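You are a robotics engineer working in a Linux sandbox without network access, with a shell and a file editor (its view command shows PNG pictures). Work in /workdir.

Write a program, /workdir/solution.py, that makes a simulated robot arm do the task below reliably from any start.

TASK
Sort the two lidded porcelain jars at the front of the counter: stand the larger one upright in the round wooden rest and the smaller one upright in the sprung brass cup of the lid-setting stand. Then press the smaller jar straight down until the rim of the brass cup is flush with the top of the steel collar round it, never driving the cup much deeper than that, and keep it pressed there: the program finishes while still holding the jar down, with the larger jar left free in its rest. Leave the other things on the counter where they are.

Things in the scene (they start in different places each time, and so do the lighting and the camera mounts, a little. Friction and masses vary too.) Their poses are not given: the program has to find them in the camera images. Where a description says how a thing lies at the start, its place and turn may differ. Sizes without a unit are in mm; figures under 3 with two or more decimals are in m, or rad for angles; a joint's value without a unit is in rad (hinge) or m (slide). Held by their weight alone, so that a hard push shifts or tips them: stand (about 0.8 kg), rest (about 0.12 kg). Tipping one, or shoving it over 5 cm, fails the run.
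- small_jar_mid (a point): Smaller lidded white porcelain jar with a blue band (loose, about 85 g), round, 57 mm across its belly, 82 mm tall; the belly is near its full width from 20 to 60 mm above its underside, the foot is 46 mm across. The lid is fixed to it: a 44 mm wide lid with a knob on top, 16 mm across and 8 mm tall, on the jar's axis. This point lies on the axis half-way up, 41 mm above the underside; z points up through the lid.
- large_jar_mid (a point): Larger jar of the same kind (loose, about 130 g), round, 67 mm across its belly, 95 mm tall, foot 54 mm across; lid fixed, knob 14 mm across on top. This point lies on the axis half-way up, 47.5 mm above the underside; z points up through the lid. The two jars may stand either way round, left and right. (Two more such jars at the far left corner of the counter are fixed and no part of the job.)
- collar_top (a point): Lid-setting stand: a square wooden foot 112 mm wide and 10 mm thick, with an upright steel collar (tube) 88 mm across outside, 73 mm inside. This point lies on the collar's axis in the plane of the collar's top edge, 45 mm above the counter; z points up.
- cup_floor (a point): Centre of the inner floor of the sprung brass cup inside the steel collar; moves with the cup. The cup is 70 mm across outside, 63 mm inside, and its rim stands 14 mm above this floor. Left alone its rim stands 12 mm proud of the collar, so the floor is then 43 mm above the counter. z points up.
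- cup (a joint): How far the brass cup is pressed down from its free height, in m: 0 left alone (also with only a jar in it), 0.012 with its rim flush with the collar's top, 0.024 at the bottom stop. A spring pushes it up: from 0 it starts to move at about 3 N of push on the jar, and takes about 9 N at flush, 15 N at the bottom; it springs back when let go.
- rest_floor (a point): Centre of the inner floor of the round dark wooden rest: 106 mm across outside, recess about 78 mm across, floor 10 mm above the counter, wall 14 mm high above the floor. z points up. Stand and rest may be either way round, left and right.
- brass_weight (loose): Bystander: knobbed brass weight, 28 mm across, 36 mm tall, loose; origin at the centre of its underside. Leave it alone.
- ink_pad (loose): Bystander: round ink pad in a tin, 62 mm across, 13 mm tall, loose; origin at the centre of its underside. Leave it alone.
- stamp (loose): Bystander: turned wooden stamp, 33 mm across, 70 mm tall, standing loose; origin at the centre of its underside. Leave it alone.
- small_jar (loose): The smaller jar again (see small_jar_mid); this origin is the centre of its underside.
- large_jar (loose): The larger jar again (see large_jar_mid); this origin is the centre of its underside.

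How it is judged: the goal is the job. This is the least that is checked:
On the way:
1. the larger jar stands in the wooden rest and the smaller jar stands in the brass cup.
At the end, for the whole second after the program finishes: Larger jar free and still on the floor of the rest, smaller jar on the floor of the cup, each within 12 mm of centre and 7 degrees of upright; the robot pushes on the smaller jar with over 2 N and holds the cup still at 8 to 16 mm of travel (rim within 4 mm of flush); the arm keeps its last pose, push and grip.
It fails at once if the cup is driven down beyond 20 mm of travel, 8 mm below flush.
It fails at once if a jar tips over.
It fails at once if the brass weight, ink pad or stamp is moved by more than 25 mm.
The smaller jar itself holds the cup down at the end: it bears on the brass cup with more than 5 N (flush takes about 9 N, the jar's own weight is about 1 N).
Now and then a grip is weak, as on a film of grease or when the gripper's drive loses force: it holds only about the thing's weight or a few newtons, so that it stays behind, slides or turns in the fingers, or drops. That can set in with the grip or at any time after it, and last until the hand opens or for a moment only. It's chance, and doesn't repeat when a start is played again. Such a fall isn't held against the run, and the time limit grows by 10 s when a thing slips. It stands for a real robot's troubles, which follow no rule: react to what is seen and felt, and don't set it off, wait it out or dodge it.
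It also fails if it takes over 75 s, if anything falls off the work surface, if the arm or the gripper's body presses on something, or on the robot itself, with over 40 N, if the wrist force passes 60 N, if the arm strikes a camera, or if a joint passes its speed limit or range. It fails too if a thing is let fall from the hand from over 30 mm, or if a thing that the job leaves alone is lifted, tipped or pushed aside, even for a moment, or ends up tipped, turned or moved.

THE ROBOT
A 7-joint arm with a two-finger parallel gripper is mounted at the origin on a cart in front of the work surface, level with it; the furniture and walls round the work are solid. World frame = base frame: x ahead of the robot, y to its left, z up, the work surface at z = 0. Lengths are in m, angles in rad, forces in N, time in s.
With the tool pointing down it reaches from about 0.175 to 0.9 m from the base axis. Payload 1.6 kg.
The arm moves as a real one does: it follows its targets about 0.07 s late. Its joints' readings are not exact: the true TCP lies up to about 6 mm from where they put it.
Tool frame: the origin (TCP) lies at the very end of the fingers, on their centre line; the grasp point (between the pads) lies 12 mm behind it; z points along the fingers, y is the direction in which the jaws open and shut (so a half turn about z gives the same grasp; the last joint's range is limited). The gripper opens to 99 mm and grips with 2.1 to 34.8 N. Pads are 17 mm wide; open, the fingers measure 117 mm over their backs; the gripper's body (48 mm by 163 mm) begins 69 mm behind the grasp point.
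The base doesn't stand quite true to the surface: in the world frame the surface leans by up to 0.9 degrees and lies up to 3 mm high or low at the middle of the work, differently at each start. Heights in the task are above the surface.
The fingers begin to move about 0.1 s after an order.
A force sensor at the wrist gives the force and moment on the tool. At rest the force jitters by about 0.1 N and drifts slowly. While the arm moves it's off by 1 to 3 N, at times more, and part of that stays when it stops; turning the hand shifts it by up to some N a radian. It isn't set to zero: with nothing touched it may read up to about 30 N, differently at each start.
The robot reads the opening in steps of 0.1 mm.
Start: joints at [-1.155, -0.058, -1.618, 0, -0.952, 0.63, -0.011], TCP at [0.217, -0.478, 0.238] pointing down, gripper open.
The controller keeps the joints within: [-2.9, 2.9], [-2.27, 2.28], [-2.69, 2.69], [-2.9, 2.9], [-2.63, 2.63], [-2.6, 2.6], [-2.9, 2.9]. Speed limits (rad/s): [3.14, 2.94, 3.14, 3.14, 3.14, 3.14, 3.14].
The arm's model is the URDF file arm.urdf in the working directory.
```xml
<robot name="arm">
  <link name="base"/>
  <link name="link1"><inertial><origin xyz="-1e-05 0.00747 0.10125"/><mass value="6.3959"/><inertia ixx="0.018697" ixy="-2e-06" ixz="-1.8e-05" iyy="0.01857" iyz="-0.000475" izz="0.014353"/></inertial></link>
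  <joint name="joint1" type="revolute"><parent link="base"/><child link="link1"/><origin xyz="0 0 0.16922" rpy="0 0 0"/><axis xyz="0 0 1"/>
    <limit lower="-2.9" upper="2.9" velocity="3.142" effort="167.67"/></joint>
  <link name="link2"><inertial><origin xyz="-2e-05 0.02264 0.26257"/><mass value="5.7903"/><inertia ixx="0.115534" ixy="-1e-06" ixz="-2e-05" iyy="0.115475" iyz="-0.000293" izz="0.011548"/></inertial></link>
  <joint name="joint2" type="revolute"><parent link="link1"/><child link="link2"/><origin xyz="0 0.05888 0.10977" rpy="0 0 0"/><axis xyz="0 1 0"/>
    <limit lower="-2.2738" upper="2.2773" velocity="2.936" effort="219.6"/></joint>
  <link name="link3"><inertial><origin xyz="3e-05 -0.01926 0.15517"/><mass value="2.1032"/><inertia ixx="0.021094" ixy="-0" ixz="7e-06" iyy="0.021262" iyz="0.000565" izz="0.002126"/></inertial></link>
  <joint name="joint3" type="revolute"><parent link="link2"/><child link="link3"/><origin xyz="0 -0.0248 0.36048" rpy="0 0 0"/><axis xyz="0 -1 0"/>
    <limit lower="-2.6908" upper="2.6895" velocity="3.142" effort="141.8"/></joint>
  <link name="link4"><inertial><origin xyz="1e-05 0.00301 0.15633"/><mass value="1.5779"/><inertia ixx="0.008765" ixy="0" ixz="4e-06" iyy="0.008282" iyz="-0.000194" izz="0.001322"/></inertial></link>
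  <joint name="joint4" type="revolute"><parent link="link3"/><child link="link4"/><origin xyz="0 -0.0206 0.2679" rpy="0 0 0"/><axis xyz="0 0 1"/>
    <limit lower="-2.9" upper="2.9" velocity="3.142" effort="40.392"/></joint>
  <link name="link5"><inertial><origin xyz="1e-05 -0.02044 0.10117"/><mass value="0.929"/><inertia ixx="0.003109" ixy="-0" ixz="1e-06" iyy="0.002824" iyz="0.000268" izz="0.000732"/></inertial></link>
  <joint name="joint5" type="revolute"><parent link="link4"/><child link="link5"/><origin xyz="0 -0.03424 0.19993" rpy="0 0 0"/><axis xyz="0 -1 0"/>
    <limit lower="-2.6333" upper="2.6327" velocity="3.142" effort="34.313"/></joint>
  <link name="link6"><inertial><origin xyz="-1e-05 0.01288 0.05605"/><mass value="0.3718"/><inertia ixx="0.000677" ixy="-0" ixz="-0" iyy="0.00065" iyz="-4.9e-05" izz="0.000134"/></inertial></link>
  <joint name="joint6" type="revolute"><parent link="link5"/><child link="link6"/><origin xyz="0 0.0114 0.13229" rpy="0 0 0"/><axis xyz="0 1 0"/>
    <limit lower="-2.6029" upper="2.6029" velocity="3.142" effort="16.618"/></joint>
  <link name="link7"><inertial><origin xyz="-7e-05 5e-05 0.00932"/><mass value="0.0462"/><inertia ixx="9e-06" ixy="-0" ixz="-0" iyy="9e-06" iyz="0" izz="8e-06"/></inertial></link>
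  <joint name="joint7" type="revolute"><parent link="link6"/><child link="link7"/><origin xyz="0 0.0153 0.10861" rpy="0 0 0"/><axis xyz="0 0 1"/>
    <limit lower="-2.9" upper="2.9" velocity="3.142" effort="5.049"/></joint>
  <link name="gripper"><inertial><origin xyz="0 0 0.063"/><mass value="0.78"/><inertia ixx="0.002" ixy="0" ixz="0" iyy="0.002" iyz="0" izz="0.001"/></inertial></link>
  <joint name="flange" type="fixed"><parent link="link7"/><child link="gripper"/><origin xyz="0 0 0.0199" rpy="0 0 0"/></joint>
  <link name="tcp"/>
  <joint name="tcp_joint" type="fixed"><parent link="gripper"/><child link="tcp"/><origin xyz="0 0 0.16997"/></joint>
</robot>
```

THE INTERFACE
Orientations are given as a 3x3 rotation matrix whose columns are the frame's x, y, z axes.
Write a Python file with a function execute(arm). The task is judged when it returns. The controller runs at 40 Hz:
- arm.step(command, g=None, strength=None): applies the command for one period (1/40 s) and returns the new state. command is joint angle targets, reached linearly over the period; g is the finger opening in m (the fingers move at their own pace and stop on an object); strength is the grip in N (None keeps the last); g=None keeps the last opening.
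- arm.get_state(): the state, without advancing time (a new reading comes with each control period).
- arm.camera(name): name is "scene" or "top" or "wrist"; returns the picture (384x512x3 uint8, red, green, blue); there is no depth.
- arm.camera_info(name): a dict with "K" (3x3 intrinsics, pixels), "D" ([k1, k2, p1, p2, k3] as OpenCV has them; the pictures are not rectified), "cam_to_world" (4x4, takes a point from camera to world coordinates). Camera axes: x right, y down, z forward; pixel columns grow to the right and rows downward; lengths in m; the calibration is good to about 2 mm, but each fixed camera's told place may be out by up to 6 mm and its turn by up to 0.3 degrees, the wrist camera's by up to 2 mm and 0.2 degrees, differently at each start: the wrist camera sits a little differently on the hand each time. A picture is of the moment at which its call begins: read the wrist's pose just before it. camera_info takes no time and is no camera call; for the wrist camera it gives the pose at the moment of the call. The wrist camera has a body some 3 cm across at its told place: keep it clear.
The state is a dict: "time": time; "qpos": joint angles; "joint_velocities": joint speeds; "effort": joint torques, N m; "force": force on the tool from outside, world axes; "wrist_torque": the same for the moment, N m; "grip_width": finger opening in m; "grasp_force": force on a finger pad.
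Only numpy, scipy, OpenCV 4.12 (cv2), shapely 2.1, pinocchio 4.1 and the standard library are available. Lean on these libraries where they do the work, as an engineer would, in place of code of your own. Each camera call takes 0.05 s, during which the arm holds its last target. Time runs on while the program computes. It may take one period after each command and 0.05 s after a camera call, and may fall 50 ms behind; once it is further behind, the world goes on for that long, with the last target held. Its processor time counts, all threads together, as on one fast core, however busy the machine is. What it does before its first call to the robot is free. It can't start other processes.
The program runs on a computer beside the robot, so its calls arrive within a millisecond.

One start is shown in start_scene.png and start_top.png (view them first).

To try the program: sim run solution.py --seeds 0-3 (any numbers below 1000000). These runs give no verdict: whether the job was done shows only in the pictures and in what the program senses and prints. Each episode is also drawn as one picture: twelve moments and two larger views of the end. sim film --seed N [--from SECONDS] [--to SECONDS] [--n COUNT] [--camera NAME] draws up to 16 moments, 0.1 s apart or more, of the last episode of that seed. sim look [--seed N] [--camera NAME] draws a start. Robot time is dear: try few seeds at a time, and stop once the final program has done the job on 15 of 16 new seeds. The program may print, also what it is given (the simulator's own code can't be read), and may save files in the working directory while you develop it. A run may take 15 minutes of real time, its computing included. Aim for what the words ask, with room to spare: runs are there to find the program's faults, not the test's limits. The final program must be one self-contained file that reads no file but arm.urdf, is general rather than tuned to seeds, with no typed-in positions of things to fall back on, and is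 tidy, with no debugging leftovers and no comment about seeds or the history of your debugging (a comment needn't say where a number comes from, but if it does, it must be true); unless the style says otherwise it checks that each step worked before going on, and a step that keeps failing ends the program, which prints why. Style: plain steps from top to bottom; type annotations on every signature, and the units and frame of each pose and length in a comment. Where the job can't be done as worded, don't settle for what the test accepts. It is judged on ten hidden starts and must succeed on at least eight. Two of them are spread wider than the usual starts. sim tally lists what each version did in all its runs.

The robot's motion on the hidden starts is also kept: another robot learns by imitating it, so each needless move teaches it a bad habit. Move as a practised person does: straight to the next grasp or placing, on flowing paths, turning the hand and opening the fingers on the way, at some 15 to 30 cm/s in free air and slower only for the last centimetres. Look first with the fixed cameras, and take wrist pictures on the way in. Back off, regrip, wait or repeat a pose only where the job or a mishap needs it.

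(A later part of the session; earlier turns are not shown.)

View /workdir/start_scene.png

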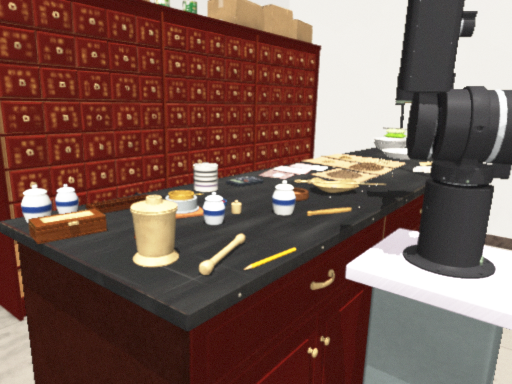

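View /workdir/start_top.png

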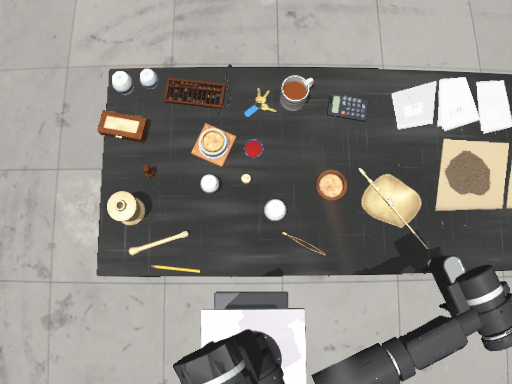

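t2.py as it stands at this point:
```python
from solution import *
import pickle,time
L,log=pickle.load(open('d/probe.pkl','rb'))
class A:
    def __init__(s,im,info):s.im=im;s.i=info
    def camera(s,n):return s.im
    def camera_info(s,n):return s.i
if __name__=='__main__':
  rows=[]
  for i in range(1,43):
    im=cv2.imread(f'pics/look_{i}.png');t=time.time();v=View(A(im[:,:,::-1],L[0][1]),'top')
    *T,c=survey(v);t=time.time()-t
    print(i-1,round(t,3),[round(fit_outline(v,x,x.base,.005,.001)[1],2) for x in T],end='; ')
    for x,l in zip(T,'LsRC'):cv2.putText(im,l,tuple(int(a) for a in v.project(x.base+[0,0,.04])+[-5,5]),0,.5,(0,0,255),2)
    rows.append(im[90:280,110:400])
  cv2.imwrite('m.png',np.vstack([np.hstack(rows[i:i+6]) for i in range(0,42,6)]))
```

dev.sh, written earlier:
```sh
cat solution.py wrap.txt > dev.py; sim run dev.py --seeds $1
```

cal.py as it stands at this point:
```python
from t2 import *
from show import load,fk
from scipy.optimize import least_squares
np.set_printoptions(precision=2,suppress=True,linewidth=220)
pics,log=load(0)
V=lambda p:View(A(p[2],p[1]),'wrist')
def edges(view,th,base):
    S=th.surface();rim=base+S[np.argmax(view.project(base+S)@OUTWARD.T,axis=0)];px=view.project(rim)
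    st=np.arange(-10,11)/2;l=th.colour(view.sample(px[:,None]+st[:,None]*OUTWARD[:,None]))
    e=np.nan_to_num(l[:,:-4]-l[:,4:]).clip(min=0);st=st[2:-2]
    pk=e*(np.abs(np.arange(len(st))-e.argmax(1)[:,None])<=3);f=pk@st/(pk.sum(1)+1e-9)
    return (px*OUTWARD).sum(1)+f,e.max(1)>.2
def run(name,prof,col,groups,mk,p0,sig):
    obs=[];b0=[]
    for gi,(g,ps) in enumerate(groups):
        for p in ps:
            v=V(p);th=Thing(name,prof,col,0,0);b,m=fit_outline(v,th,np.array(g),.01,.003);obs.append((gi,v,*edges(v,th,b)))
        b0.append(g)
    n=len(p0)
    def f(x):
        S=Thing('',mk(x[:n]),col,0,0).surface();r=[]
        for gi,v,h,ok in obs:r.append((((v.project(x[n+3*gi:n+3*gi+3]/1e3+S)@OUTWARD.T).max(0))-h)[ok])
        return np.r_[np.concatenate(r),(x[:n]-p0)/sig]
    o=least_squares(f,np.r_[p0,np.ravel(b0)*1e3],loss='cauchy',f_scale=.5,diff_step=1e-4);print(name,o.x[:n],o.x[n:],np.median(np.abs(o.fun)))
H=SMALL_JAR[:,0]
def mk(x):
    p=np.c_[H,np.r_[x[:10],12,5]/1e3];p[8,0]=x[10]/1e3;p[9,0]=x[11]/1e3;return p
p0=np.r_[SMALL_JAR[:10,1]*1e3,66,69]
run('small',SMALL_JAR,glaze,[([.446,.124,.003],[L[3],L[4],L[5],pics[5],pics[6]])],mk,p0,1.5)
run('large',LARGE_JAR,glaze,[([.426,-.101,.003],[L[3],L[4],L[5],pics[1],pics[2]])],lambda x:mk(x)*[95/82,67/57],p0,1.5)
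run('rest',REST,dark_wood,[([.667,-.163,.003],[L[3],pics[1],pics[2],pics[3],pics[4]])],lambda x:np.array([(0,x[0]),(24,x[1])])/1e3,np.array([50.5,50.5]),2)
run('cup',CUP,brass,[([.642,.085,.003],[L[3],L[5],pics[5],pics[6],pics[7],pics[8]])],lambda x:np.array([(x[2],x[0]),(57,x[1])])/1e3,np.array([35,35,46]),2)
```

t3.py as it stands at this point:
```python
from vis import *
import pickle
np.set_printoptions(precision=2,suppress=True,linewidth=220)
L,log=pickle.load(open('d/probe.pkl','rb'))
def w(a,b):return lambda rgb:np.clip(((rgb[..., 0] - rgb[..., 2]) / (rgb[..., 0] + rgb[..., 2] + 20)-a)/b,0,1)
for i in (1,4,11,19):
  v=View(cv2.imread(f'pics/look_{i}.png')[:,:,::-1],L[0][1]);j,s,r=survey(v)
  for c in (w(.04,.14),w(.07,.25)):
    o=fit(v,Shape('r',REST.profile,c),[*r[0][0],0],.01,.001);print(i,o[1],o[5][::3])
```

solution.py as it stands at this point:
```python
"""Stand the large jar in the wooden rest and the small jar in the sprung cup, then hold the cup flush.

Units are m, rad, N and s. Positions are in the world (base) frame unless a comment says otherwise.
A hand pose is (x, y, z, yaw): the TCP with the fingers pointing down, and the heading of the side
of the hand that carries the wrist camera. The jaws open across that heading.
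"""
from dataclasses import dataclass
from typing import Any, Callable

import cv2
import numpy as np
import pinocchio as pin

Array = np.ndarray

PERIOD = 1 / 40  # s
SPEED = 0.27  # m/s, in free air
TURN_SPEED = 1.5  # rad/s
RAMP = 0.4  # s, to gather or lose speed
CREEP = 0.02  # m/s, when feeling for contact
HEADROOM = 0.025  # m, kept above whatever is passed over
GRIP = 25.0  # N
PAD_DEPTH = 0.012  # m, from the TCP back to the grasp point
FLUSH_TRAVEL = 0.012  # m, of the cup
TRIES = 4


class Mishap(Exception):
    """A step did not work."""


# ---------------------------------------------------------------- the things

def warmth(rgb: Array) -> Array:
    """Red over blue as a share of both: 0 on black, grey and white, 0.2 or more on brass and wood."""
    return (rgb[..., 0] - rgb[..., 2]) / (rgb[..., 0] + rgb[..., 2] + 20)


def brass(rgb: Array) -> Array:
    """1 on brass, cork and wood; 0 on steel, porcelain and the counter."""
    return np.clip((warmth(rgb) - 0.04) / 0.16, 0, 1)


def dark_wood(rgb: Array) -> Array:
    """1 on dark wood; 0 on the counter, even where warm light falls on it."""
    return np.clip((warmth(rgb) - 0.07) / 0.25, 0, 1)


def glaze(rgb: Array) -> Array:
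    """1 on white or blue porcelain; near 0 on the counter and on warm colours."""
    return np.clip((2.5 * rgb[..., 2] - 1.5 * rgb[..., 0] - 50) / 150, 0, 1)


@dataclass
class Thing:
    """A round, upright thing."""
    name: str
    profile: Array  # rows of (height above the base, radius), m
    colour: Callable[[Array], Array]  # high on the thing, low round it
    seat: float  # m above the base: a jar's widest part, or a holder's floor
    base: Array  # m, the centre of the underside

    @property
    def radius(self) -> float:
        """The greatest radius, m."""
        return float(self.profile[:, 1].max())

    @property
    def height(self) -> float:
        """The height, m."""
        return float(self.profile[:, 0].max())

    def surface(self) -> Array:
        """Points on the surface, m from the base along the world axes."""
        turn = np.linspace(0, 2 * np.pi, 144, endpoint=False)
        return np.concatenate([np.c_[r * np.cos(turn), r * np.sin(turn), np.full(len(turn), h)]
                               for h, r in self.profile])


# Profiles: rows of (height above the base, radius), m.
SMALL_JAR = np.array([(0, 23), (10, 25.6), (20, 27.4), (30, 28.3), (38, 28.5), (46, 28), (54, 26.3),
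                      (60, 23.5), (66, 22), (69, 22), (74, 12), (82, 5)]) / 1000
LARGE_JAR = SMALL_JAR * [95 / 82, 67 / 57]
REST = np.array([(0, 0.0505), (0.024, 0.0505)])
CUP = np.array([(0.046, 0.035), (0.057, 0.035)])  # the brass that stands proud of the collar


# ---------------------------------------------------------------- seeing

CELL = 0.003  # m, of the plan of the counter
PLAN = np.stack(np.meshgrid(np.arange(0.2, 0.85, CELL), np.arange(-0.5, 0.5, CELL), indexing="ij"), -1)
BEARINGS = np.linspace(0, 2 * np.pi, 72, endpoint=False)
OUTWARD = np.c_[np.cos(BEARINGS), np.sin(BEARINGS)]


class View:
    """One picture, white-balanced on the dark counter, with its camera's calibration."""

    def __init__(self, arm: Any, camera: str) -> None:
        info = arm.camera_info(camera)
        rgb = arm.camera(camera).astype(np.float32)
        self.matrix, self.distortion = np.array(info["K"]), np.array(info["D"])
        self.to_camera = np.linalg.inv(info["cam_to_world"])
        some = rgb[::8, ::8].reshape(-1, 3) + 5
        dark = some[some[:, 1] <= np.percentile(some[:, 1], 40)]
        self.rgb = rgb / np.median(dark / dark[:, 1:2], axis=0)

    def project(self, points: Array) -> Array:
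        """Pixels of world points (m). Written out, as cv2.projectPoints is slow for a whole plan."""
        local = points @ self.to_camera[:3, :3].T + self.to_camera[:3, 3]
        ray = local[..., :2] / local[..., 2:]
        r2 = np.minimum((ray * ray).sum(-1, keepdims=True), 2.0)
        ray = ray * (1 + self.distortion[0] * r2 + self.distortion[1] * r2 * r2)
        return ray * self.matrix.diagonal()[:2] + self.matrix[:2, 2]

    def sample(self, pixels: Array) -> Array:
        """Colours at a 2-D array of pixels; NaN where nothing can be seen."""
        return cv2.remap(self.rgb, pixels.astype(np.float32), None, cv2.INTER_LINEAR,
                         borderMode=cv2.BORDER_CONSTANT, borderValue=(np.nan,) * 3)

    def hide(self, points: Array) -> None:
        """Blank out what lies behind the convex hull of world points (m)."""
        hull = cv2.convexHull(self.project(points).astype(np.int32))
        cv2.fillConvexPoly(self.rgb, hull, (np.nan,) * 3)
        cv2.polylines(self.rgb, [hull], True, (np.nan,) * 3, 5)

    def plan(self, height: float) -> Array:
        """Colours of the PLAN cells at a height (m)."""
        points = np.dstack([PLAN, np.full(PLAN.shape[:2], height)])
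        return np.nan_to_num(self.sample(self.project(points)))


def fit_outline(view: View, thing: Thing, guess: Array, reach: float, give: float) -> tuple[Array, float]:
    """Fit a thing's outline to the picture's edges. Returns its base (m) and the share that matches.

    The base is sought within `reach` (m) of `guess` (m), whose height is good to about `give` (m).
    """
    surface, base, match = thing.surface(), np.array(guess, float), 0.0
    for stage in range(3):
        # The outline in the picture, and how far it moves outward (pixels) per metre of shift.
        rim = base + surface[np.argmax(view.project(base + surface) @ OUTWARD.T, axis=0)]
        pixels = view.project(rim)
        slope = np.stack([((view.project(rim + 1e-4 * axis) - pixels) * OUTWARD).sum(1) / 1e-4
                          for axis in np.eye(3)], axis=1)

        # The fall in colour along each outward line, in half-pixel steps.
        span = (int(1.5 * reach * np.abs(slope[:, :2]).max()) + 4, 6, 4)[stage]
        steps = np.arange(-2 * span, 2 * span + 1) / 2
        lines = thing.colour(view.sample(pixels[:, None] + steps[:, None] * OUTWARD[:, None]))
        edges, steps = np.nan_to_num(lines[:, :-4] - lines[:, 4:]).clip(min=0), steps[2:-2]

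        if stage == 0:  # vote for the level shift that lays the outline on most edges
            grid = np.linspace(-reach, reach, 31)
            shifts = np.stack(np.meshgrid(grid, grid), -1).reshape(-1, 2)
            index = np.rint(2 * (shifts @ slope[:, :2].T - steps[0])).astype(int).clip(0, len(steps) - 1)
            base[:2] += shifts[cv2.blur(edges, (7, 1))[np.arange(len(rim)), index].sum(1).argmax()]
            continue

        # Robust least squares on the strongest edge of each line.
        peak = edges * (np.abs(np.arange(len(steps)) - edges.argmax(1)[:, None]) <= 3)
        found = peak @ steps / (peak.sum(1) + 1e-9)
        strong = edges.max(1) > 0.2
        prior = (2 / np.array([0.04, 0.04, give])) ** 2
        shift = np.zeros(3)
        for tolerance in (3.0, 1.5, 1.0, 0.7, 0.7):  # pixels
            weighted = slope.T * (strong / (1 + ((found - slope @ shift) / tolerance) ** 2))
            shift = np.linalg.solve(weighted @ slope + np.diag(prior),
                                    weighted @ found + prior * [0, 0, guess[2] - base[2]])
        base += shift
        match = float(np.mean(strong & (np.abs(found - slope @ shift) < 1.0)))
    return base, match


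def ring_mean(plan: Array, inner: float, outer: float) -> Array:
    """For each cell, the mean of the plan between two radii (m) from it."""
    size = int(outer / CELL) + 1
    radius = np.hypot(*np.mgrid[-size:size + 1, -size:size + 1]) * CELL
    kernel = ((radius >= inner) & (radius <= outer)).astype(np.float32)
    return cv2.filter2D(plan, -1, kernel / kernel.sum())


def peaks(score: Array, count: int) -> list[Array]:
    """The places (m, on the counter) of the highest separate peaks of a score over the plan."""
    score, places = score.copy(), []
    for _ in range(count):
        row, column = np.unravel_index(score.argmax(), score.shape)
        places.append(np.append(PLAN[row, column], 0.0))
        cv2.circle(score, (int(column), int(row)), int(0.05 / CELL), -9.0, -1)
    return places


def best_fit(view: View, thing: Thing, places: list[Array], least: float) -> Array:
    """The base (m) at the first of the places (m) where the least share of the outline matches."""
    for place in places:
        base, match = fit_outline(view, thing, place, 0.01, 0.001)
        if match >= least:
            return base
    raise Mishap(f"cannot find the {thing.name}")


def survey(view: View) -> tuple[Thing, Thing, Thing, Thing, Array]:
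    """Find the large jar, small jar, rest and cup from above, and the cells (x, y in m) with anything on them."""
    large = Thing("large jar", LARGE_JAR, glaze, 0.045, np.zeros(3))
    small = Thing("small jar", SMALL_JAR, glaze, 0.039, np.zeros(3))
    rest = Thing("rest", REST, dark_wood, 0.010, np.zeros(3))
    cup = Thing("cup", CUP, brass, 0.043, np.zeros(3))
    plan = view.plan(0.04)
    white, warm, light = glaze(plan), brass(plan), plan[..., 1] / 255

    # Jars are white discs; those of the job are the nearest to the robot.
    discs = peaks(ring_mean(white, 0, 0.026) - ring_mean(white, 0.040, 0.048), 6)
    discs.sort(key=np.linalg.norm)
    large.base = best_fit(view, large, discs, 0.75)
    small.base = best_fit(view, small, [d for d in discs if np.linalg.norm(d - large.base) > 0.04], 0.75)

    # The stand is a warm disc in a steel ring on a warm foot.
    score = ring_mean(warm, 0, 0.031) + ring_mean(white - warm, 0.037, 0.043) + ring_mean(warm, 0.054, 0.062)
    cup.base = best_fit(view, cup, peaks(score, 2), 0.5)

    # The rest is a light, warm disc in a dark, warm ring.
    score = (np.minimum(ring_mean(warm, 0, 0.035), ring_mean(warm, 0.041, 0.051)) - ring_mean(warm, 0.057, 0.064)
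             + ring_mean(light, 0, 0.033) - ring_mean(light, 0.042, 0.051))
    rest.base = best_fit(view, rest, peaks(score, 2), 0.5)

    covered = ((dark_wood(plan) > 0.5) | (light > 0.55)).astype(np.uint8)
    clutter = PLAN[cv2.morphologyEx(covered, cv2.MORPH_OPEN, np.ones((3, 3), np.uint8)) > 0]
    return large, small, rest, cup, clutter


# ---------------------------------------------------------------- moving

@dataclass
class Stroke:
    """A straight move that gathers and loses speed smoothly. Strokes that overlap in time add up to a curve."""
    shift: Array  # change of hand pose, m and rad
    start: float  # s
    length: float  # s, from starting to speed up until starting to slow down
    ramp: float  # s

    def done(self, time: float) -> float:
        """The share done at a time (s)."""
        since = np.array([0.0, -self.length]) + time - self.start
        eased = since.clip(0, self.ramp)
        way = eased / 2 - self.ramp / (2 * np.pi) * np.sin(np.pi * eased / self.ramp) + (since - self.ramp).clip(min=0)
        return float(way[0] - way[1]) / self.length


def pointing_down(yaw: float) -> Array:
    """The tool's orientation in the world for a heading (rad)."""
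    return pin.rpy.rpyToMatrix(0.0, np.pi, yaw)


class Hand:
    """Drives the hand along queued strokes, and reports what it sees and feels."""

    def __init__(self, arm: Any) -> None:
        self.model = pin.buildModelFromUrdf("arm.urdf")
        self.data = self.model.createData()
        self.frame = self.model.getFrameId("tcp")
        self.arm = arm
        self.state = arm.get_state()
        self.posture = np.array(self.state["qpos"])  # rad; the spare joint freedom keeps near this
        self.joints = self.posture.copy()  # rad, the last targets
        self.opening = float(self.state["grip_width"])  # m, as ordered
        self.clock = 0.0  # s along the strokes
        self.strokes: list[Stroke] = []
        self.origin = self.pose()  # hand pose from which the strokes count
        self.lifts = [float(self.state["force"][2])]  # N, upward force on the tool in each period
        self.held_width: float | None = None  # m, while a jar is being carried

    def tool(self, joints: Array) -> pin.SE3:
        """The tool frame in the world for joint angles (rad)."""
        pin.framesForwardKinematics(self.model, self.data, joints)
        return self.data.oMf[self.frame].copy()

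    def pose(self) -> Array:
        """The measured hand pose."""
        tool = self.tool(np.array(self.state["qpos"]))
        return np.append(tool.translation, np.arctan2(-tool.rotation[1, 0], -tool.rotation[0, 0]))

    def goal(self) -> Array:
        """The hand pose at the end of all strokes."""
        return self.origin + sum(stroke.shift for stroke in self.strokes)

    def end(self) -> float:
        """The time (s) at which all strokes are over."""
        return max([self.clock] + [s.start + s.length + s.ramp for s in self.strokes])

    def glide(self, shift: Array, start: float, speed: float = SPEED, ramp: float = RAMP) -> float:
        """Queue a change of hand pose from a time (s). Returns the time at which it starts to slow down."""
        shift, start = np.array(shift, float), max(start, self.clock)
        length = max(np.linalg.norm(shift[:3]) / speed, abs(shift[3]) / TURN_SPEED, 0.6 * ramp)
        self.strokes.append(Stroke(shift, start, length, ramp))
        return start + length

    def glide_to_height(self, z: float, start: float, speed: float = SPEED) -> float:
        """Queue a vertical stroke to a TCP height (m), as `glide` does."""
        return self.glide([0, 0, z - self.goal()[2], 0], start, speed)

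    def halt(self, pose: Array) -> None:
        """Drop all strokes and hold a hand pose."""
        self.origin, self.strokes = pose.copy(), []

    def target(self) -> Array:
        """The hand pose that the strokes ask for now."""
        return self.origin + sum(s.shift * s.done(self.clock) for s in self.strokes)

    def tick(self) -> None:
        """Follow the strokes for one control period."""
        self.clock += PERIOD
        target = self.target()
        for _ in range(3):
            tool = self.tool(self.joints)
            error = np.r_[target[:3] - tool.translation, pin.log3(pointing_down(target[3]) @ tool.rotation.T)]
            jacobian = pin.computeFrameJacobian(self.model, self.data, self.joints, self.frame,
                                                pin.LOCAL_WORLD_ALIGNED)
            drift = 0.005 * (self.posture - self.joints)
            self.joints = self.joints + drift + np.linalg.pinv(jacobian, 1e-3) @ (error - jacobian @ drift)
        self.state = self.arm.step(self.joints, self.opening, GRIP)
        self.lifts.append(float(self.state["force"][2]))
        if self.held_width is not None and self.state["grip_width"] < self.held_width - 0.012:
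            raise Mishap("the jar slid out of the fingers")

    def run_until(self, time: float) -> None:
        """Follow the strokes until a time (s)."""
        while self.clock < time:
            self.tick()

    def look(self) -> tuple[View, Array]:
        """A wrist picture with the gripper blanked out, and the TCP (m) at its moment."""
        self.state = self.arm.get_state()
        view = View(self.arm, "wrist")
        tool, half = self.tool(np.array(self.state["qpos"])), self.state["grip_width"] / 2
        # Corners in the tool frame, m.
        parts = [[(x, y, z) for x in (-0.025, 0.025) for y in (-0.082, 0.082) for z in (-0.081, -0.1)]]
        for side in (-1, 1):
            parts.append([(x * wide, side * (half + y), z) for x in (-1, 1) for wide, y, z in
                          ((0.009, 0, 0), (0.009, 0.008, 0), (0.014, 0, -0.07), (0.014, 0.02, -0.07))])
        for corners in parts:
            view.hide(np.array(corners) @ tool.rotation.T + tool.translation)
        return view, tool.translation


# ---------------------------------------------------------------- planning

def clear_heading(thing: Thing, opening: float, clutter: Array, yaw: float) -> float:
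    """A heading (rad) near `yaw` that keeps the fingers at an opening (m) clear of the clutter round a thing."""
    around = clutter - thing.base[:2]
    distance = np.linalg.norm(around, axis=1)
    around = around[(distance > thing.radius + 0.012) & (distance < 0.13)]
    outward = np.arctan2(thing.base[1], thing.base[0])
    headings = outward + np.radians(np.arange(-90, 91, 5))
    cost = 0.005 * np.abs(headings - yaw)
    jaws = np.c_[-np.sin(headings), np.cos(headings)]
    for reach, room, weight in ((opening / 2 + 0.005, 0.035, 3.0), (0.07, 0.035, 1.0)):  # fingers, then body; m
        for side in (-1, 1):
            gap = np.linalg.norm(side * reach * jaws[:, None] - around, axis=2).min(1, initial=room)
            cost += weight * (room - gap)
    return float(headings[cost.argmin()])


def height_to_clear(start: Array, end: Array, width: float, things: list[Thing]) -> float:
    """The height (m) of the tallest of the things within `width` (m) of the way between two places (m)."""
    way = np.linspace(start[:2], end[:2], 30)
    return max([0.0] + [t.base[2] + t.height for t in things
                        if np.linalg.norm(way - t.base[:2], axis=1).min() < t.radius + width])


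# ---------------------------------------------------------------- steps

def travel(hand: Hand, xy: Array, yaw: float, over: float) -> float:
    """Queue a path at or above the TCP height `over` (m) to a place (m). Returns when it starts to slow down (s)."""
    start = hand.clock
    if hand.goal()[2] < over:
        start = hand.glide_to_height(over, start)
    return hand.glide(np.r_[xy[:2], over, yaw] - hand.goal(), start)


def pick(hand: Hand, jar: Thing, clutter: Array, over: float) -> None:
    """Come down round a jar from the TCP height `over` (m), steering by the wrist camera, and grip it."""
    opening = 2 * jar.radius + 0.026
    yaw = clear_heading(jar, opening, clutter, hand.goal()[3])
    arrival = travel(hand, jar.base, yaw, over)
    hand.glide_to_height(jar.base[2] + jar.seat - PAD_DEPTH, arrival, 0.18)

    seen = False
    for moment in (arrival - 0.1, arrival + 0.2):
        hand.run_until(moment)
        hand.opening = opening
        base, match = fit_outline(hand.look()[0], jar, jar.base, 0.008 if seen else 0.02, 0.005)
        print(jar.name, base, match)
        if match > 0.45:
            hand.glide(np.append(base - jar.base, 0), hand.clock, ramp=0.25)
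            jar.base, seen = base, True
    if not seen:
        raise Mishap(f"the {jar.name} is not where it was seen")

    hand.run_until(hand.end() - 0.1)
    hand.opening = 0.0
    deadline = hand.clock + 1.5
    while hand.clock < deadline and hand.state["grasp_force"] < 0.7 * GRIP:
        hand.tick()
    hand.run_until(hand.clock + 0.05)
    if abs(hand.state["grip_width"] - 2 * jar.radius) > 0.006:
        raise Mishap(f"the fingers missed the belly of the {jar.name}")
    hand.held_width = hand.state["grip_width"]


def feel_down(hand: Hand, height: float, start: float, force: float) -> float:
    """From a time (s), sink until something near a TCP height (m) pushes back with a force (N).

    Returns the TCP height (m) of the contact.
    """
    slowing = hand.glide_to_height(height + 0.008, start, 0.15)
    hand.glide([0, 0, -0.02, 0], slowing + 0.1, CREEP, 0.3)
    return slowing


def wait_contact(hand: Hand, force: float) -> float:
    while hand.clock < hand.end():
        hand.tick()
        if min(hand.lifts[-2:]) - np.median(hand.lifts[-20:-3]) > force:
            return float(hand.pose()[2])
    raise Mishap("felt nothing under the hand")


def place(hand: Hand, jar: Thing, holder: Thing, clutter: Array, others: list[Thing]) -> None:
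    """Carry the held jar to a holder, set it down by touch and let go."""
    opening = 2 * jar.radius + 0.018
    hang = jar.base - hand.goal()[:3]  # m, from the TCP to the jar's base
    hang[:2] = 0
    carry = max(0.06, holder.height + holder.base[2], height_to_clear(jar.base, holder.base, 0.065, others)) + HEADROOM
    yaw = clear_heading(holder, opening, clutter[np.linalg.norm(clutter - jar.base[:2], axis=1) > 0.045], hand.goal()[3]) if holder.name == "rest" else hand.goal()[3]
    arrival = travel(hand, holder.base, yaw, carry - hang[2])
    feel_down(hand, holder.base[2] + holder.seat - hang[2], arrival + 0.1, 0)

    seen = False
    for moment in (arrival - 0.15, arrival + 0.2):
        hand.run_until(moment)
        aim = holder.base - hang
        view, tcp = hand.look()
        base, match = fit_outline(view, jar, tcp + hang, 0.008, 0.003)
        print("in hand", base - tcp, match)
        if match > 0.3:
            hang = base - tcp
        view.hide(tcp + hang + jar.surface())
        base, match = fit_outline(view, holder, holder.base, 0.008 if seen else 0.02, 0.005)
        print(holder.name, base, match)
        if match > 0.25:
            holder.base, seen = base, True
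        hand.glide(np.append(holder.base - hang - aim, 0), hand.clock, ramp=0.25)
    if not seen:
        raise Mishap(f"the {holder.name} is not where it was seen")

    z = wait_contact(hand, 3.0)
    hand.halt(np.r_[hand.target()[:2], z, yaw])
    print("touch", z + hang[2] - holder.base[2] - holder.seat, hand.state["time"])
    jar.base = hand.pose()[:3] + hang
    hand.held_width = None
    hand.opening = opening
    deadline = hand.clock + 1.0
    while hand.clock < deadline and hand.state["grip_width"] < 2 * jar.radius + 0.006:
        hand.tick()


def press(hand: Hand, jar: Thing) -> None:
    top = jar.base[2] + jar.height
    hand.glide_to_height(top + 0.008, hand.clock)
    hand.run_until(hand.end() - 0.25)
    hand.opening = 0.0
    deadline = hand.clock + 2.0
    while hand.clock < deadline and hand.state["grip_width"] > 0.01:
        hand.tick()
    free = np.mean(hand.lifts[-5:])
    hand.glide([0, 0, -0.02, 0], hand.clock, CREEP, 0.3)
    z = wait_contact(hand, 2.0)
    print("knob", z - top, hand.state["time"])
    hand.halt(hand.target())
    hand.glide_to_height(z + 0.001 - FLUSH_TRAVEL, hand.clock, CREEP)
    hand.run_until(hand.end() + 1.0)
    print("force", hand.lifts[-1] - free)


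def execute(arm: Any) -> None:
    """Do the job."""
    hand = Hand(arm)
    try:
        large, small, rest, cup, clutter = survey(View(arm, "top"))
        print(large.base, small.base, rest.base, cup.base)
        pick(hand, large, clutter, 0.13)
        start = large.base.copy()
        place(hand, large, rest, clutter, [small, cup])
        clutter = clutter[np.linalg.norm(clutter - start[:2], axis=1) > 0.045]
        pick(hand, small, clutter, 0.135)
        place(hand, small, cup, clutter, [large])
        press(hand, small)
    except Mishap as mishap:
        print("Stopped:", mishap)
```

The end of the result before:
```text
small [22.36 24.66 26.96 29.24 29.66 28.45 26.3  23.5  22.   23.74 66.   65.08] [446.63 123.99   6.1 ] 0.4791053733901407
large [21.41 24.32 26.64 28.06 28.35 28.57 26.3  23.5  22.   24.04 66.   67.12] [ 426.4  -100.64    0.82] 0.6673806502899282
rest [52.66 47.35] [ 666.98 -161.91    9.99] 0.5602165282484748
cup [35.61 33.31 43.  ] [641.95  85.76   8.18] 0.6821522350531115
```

```bash
cd /workdir; python3 - <<'E'
s=open('cal.py').read()
s=s.replace("for gi,v,h,ok in obs:r.append((((v.project(x[n+3*gi:n+3*gi+3]/1e3+S)","for k,(gi,v,h,ok) in enumerate(obs):r.append((((v.project((x[n+3*gi:n+3*gi+3]+np.r_[x[n+3+2*k:n+5+2*k]-10,0])/1e3+S)")
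s=s.replace("(x[:n]-p0)/sig]","(x[:n]-p0)/sig,(x[n+3:]-10)/2,(x[n+2]-3)]").replace("np.ravel(b0)*1e3]","np.ravel(b0)*1e3,np.full(2*len(obs),10)]").replace("o.x[n:],","o.x[n:n+3],o.x[n+3:]-10,")
open('cal.py','w').write(s)
E
python3 cal.py
```

```text
small [23.35 25.77 27.99 29.74 29.97 28.45 26.3  23.5  22.   23.74 66.   64.78] [444.77 124.16   2.94] [-1.29 -0.58  1.06  0.09 -0.38 -0.89 -0.2   1.77  1.    1.99] 0.1319289466373874
large [22.92 25.41 27.84 28.93 29.25 28.04 26.04 23.5  22.   23.22 66.   65.07] [ 425.87 -100.54    3.11] [ 0.02 -1.25  2.72 -0.22  1.67 -1.15 -0.71  1.34 -0.14  0.96] 0.15079194800298978
rest [52.71 50.18] [ 670.08 -161.54    3.04] [-0.24 -2.07  0.34  1.37  1.2   0.93 -2.89 -0.1  -3.6  -1.26] 0.16331315500674837
cup [35.48 35.03 43.5 ] [642.53  85.82   3.09] [-1.52 -2.23  0.32 -0.87  0.08  0.74  1.44  1.53  0.13  0.5  -1.08 -0.69] 0.21670063055830724
```

```bash
cd /workdir; python3 - <<'E'
s=open('solution.py').read()
a=s.index('# Profiles:');b=s.index('# ---------------------------------------------------------------- seeing')
s=s[:a]+'''# Outlines as the cameras show them: rows of (height above the base, radius), m.
SMALL_JAR = np.array([(0, 23), (10, 25.5), (20, 27.7), (30, 29), (38, 29.2), (46, 28.1), (54, 26.2),
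                      (60, 23.5), (65, 23.3), (74, 12), (82, 5)]) / 1000
LARGE_JAR = SMALL_JAR * [95 / 82, 67 / 57]
REST = np.array([(0, 0.0525), (0.024, 0.050)])
CUP = np.array([(0.044, 0.035), (0.057, 0.035)])  # the brass that stands proud of the collar


'''+s[b:]
s=s.replace('glaze, 0.045,','glaze, 0.043,').replace('glaze, 0.039,','glaze, 0.037,')
s=s.replace('RAMP = 0.4 ','RAMP = 0.45 ').replace('GRIP = 25.0','GRIP = 18.0')
a=s.index('    def tick(self)')
s=s[:a]+'''    def end_at_height(self, z: float) -> None:
        """Shorten or lengthen the newest stroke, a steady vertical one, so that it ends at a TCP height (m)."""
        stroke = self.strokes[-1]
        share = 1 + (z - self.goal()[2]) / stroke.shift[2]
        stroke.shift, stroke.length = stroke.shift * share, stroke.length * share

    def tick(self, advance: float = PERIOD) -> None:
        """Go on along the strokes by a time (s), in one control period."""
        self.clock += advance
        target = self.target()
        for _ in range(3):
            tool = self.tool(self.joints)
            error = np.r_[target[:3] - tool.translation, pin.log3(pointing_down(target[3]) @ tool.rotation.T)]
            jacobian = pin.computeFrameJacobian(self.model, self.data, self.joints, self.frame,
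                                                pin.LOCAL_WORLD_ALIGNED)
            drift = 0.005 * (self.posture - self.joints)
            self.joints = self.joints + drift + np.linalg.pinv(jacobian, 1e-3) @ (error - jacobian @ drift)
        self.state = self.arm.step(self.joints, self.opening, GRIP)
        self.lifts.append(float(self.state["force"][2]))
        if self.held_width is not None and self.state["grip_width"] < self.held_width - 0.006:
            raise Mishap("the jar slid out of the fingers")

    def run_until(self, time: float, done: Callable[[], bool] = bool) -> bool:
        """Follow the strokes until a time (s), or until `done()`. Returns `done()`."""
        while self.clock < time and not done():
            self.tick()
        return done()

    def look(self) -> tuple[View, Array]:
        """A wrist picture with the gripper's body blanked out, and the TCP (m) at its moment.

        The target stands still for two periods during a picture; a double step on either side keeps the pace.
        """
        self.tick(2 * PERIOD)
        tool = self.tool(np.array(self.state["qpos"]))
        view = View(self.arm, "wrist")
        self.tick(2 * PERIOD)
        view.hide(BODY @ tool.rotation.T + tool.translation)
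        return view, tool.translation


# ---------------------------------------------------------------- planning

def clear_heading(jar: Thing, opening: float, clutter: Array, yaw: float) -> float:
    """A heading (rad) near `yaw` that keeps the hand, at an opening (m), clear of the clutter (m) round a jar."""
    around = clutter - jar.base[:2]
    distance = np.linalg.norm(around, axis=1)
    around = around[(distance > jar.radius + 0.014) & (distance < 0.12)]
    headings = np.arctan2(jar.base[1], jar.base[0]) + np.radians(np.arange(-90, 91, 5))
    jaws = np.c_[-np.sin(headings), np.cos(headings)]
    cost = 0.01 * np.abs(headings - yaw)
    room = 0.035  # m, wanted round the fingers and the ends of the body
    for reach, weight in ((opening / 2 + 0.005, 3.0), (0.07, 1.0)):
        for side in (-1, 1):
            gap = np.linalg.norm(side * reach * jaws[:, None] - around, axis=2).min(1, initial=room)
            cost += weight * (room - gap)
    return float(headings[cost.argmin()])


def height_to_clear(start: Array, end: Array, things: list[Thing]) -> float:
    """The height (m) that clears the loose bystanders and whichever of the things lie between two places (m)."""
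    way = np.linspace(start[:2], end[:2], 30)
    tops = [thing.base[2] + thing.height for thing in things
            if np.linalg.norm(way - thing.base[:2], axis=1).min() < thing.radius + 0.075]
    return max([STAMP_HEIGHT] + tops) + HEADROOM


def seated(jar: Thing, holder: Thing) -> bool:
    """Whether the jar was last seen on the middle of the holder's floor."""
    offset = jar.base - holder.base - [0, 0, holder.seat]
    return bool(np.linalg.norm(offset[:2]) < 0.009 and abs(offset[2]) < 0.008)


# ---------------------------------------------------------------- steps

def travel(hand: Hand, place: Array, yaw: float, over: float) -> float:
    """Queue a path to the TCP height `over` (m) above a place (m), never lower. Returns when it slows down (s)."""
    start = hand.clock
    if hand.goal()[2] < over - 0.005:
        start = hand.glide_to_height(over, start)
    return hand.glide(np.r_[place[:2], over, yaw] - hand.goal(), start)


def touch(hand: Hand, force: float) -> float:
    """Follow the strokes until something pushes up with a force (N). Returns the TCP height (m) there."""
    if not hand.run_until(hand.end(), lambda: min(hand.lifts[-2:]) - np.median(hand.lifts[-16:-3]) > force):
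        raise Mishap("felt nothing under the hand")
    return float(hand.pose()[2])


def pick(hand: Hand, jar: Thing, other: Thing, clutter: Array) -> None:
    """Come down round a jar, steering by the wrist camera, and grip its belly."""
    opening = 2 * jar.radius + 0.026  # m
    yaw = clear_heading(jar, opening, clutter, hand.goal()[3])
    arrival = travel(hand, jar.base, yaw, height_to_clear(hand.goal(), jar.base, [jar, other]) + 0.01)
    hand.run_until(arrival - 0.1)
    hand.opening = opening
    hand.glide_to_height(jar.base[2] + jar.seat - PAD_DEPTH, arrival + 0.1, 0.18)

    hand.run_until(arrival + 0.2)
    base, match = fit_outline(hand.look()[0], jar, jar.base, 0.02, 0.005)
    print("DBG", jar.name, base, base - jar.base, match)
    if match < 0.45:
        raise Mishap(f"the {jar.name} is not where it was seen")
    hand.glide(np.append(base - jar.base, 0), hand.clock, ramp=0.25)
    jar.base = base

    hand.run_until(hand.end() - 0.1)
    hand.opening = 0.0
    if not hand.run_until(hand.clock + 0.7, lambda: hand.state["grasp_force"] > 0.7 * GRIP):
        raise Mishap(f"the grip on the {jar.name} is weak")
    hand.run_until(hand.clock + 0.05)
    if abs(hand.state["grip_width"] - 2 * jar.radius) > 0.007:
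        raise Mishap(f"the fingers missed the belly of the {jar.name}")
    hand.held_width = hand.state["grip_width"]


def place(hand: Hand, jar: Thing, holder: Thing, other: Thing) -> None:
    """Carry the held jar to its holder, line the two up in one wrist picture, and set it down by touch."""
    hang = np.array([0, 0, PAD_DEPTH - jar.seat])  # m, from the TCP to the jar's base
    over = height_to_clear(jar.base, holder.base, [other]) - hang[2]
    arrival = travel(hand, holder.base, hand.goal()[3], over)
    aim = holder.base + [0, 0, holder.seat] - hang  # m, the TCP when the jar stands
    slowing = hand.glide_to_height(aim[2] + 0.008, arrival + 0.15, 0.15)

    hand.run_until(arrival + 0.2)
    view, tcp = hand.look()
    base, match = fit_outline(view, jar, tcp + hang, 0.008, 0.003)
    print("DBG in hand", base - tcp, match)
    if match < 0.25:
        raise Mishap(f"the {jar.name} has shifted in the fingers")
    hang = base - tcp
    view.hide(base + jar.surface())
    base, match = fit_outline(view, holder, holder.base, 0.02, 0.005)
    print("DBG", holder.name, base, base - holder.base, match)
    if match < 0.25:
        raise Mishap(f"the {holder.name} is not where it was seen")
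    holder.base = base
    floor = holder.base + [0, 0, holder.seat]  # m
    hand.glide(np.append(floor - hang - aim, 0), hand.clock, ramp=0.25)

    hand.glide([0, 0, -0.02, 0], slowing + 0.1, CREEP, 0.3)
    hand.run_until(slowing)
    height = touch(hand, 2.8)
    hand.halt(np.r_[hand.target()[:2], height, hand.goal()[3]])
    jar.base = hand.pose()[:3] + hang
    print("DBG touch", jar.base - floor, hand.state["time"])


def let_go(hand: Hand, jar: Thing) -> None:
    """Open the fingers, rise clear of the jar and see where it stands."""
    hand.held_width, hand.opening = None, 2 * jar.radius + 0.02
    hand.run_until(hand.clock + 0.6, lambda: hand.state["grip_width"] > 2 * jar.radius + 0.004)
    slowing = hand.glide_to_height(jar.base[2] + jar.height + 0.008, hand.clock)
    hand.run_until(slowing + 0.15)
    base, match = fit_outline(hand.look()[0], jar, jar.base, 0.008, 0.002)
    print("DBG left", base - jar.base, match)
    if match < 0.25:
        raise Mishap(f"the {jar.name} is not standing where it was put")
    jar.base[:2] = base[:2]


def find_again(hand: Hand, jar: Thing) -> None:
    """After a mishap: stop, let go, rise and look for the jar."""
    hand.halt(hand.target())
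    hand.held_width, hand.opening = None, 0.099
    hand.run_until(hand.clock + 0.4)
    hand.glide_to_height(0.2, hand.clock)
    hand.run_until(hand.end())
    view, tcp = hand.look()
    base, match = fit_outline(view, jar, np.r_[tcp[:2], 0], 0.06, 0.02)
    print("DBG again", base, match)
    jar.base = base


def put(hand: Hand, jar: Thing, holder: Thing, other: Thing, clutter: Array) -> None:
    """Stand a jar in its holder, trying again after a mishap."""
    for _ in range(TRIES):
        try:
            pick(hand, jar, other, clutter)
            place(hand, jar, holder, other)
            let_go(hand, jar)
        except Mishap as mishap:
            print(f"At {hand.state['time']:.1f} s {mishap}.")
            find_again(hand, jar)
        if seated(jar, holder):
            print(f"The {jar.name} stands in the {holder.name}.")
            return
    raise Mishap(f"the {jar.name} could not be stood in the {holder.name}")


def press(hand: Hand, jar: Thing) -> None:
    """Press the jar down by its knob with the shut fingertips until the cup is flush, and stay there."""
    knob = jar.base + [0, 0, jar.height]  # m
    hand.opening = 0.0
    hand.glide(np.append(knob + [0, 0, 0.008] - hand.goal()[:3], 0), hand.clock)
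    if not hand.run_until(hand.clock + 1.5, lambda: hand.state["grip_width"] < 0.03):
        raise Mishap("the fingers would not shut above the knob")
    hand.glide([0, 0, -0.03, 0], hand.clock, CREEP, 0.3)
    hand.run_until(hand.clock + 0.2)
    height = touch(hand, 1.8)
    free = float(np.median(hand.lifts[-12:-4]))
    print("DBG knob", height - knob[2], hand.state["time"])
    hand.end_at_height(height - FLUSH_TRAVEL - 0.0005)
    hand.run_until(hand.end() + 0.3)
    print("DBG press", height - hand.pose()[2], np.mean(hand.lifts[-5:]) - free)


def execute(arm: Any) -> None:
    """Do the job."""
    hand = Hand(arm)
    try:
        large, small, rest, cup, clutter = survey(View(arm, "top"))
        vacated = np.linalg.norm(clutter - large.base[:2], axis=1) < large.radius + 0.014
        put(hand, large, rest, small, clutter)
        put(hand, small, cup, large, clutter[~vacated])
        press(hand, small)
    except Mishap as mishap:
        print(f"Stopped: {mishap}.")
'''
s=s.replace('HEADROOM = 0.025  # m, kept above whatever is passed over\n','HEADROOM = 0.02  # m, kept above whatever is passed over\nSTAMP_HEIGHT = 0.07  # m, the tallest of the bystanders and holders\n')
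s=s.replace('TRIES = 4\n','TRIES = 4\n# Corners of the gripper\'s body next to the fingers: m, tool frame.\nBODY = np.array([(x, y, z) for x in (-0.025, 0.025) for y in (-0.082, 0.082) for z in (-0.081, -0.1)])\n')
open('solution.py','w').write(s)
E
cat > t4.py <<'E'
from t2 import *
rows=[]
for i in range(1,43):
    im=cv2.imread(f'pics/look_{i}.png');v=View(A(im[:,:,::-1],L[0][1]),'top')
    la,sm,re,cu,c=survey(v);yaw=-1.144;im=cv2.resize(im,None,fx=2,fy=2)
    ms=[round(fit_outline(v,x,x.base,.005,.001)[1],2) for x in (la,sm,re,cu)]
    if min(ms)<.9:print(i-1,ms)
    for j in(la,sm):
        op=2*j.radius+.026;yaw=clear_heading(j,op,c,yaw);a=np.array([-np.sin(yaw),np.cos(yaw),0]);b=np.array([np.cos(yaw),np.sin(yaw),0])
        P=lambda l:(v.project(np.array(l)+j.base+[0,0,.04])*2+.5).astype(np.int32)
        for s in(-1,1):cv2.fillConvexPoly(im,P([s*a*(op/2+y)+b*x for x,y in((-.009,0),(.009,0),(.009,.009),(-.009,.009))]),(0,255,0))
        cv2.polylines(im,[P([a*y+b*x for x,y in((-.024,-.082),(.024,-.082),(.024,.082),(-.024,.082))])],True,(255,255,0))
        c=c[np.linalg.norm(c-j.base[:2],axis=1)>j.radius+.014]
    rows.append(cv2.resize(im[240:520,220:760],None,fx=.62,fy=.62,interpolation=cv2.INTER_AREA))
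cv2.imwrite('m2.png',np.vstack([np.hstack(rows[i:i+6]) for i in range(0,42,6)]))
E
python3 t4.py; sh dev.sh 1-4
```

View /workdir/m2.png

```text
21 [0.94, 1.0, 0.85, 1.0]
41 [1.0, 1.0, 0.86, 1.0]
seed 1: ran (16.17 s)
  peaks (forces smoothed over 0.04 s; joint_speed as a share of its limit): {'wrist_N': 12.71, 'joint_speed': 0.24}
  printed:
    DBG large jar [ 0.5293  0.0349 -0.0012] [ 0.0104 -0.0068 -0.0011] 0.9861111111111112
    DBG in hand [ 0.0001  0.0015 -0.0303] 0.4027777777777778
    DBG rest [0.6217 0.1316 0.0001] [ 0.0108 -0.0076  0.0002] 0.5833333333333334
    DBG touch [ 0.0005  0.0001 -0.0015] 5.925
    DBG left [ 0.001   0.0002 -0.0019] 0.6944444444444444
    The large jar stands in the rest.
    DBG small jar [ 0.5634 -0.1205  0.0072] [ 0.0108 -0.0103  0.0072] 0.8611111111111112
    DBG in hand [ 0.0009  0.0023 -0.0273] 0.3472222222222222
    DBG cup [ 0.6015 -0.265   0.0001] [ 0.0111 -0.0122  0.0001] 0.7638888888888888
    DBG touch [-0.0007  0.0003  0.0039] 10.85
    DBG left [ 0.0008  0.     -0.0029] 0.5138888888888888
    The small jar stands in the cup.
    DBG knob -0.004191969164770576 12.7
    DBG press 0.011377677396596786 7.959241332515909
    d/run001_2fb6.pkl
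seed 2: ran (17.27 s)
  peaks (forces smoothed over 0.04 s; joint_speed as a share of its limit): {'wrist_N': 14.74, 'joint_speed': 0.2}
  printed:
    DBG large jar [0.5842 0.0648 0.0012] [-0.0019 -0.0024  0.0012] 1.0
    DBG in hand [-0.0016  0.001  -0.0306] 0.4027777777777778
    DBG rest [ 0.5787 -0.1548 -0.0002] [-0.0018 -0.0042 -0.0002] 0.6666666666666666
    DBG touch [ 0.0005 -0.     -0.0004] 6.35
    DBG left [ 0.0008 -0.0002 -0.0012] 0.6944444444444444
    The large jar stands in the rest.
    DBG small jar [ 0.4244 -0.208   0.0004] [-0.0024 -0.0061  0.0004] 0.9722222222222222
    DBG in hand [-0.002   0.002  -0.0262] 0.4305555555555556
    DBG cup [ 0.559   0.2123 -0.0012] [-0.0007 -0.0002 -0.0012] 0.3472222222222222
    DBG touch [-0.0008 -0.0006  0.0048] 12.1
    DBG left [ 0.0009  0.0006 -0.0011] 0.6111111111111112
    The small jar stands in the cup.
    DBG knob -0.0012214417049114246 13.8
    DBG press 0.01142390136291141 8.68593308752427
    d/run003_5a1d.pkl
seed 3: ran (17.07 s)
  peaks (forces smoothed over 0.04 s; joint_speed as a share of its limit): {'wrist_N': 12.38, 'joint_speed': 0.21}
  printed:
    DBG large jar [ 0.4945 -0.1472 -0.0037] [ 0.0033  0.0022 -0.0037] 0.9861111111111112
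    DBG in hand [-0.0013  0.0007 -0.0304] 0.4305555555555556
    DBG rest [0.6307 0.1718 0.0018] [0.0048 0.003  0.0018] 0.5416666666666666
    DBG touch [ 0.0005 -0.     -0.0009] 6.15
    DBG left [ 0.0009  0.     -0.0004] 0.6388888888888888
    The large jar stands in the rest.
    DBG small jar [0.4871 0.0396 0.0013] [0.006  0.0022 0.0013] 1.0
    DBG in hand [-0.0011  0.0018 -0.0267] 0.4583333333333333
    DBG cup [ 0.5901 -0.25   -0.0004] [ 0.0048 -0.0003 -0.0004] 0.6944444444444444
    DBG touch [ 0.0005 -0.0001  0.0004] 11.875
    DBG left [-0.0001  0.0003 -0.0015] 0.625
    The small jar stands in the cup.
    DBG knob -0.002123490104074144 13.6
    DBG press 0.01134784506840375 8.193815429097851
    d/run002_0681.pkl
seed 4: ran (17.72 s)
  peaks (forces smoothed over 0.04 s; joint_speed as a share of its limit): {'wrist_N': 11.97, 'joint_speed': 0.2}
  printed:
    DBG large jar [ 0.5637  0.1583 -0.0017] [ 0.0091 -0.0008 -0.0017] 0.9305555555555556
    DBG in hand [-0.0014  0.     -0.0297] 0.4305555555555556
    DBG rest [ 0.6007 -0.244   0.0033] [ 0.0112 -0.0055  0.0034] 0.7222222222222222
    DBG touch [ 0.0003  0.0002 -0.0027] 7.5
    DBG left [ 0.0008  0.0001 -0.0018] 0.6805555555555556
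    The large jar stands in the rest.
    DBG small jar [ 0.5406 -0.1494  0.0018] [ 0.0097 -0.0045  0.0018] 1.0
    DBG in hand [-0.0015  0.001  -0.0241] 0.4444444444444444
    DBG cup [ 0.6557  0.0813 -0.0014] [ 0.0123 -0.002  -0.0014] 0.5833333333333334
    DBG touch [ 0.0008 -0.0005  0.0028] 12.65
    DBG left [ 0.0003  0.0002 -0.0017] 0.6527777777777778
    The small jar stands in the cup.
    DBG knob 0.0007448465737464882 14.25
    DBG press 0.01126741204124096 8.53898991589551
    d/run004_f81f.pkl
seed 1 drawn, picture: /workdir/pics/film_6_1.png
seed 2 drawn, picture: /workdir/pics/film_6_2.png
seed 3 drawn, picture: /workdir/pics/film_6_3.png
seed 4 drawn, picture: /workdir/pics/film_6_4.png
4 run
```

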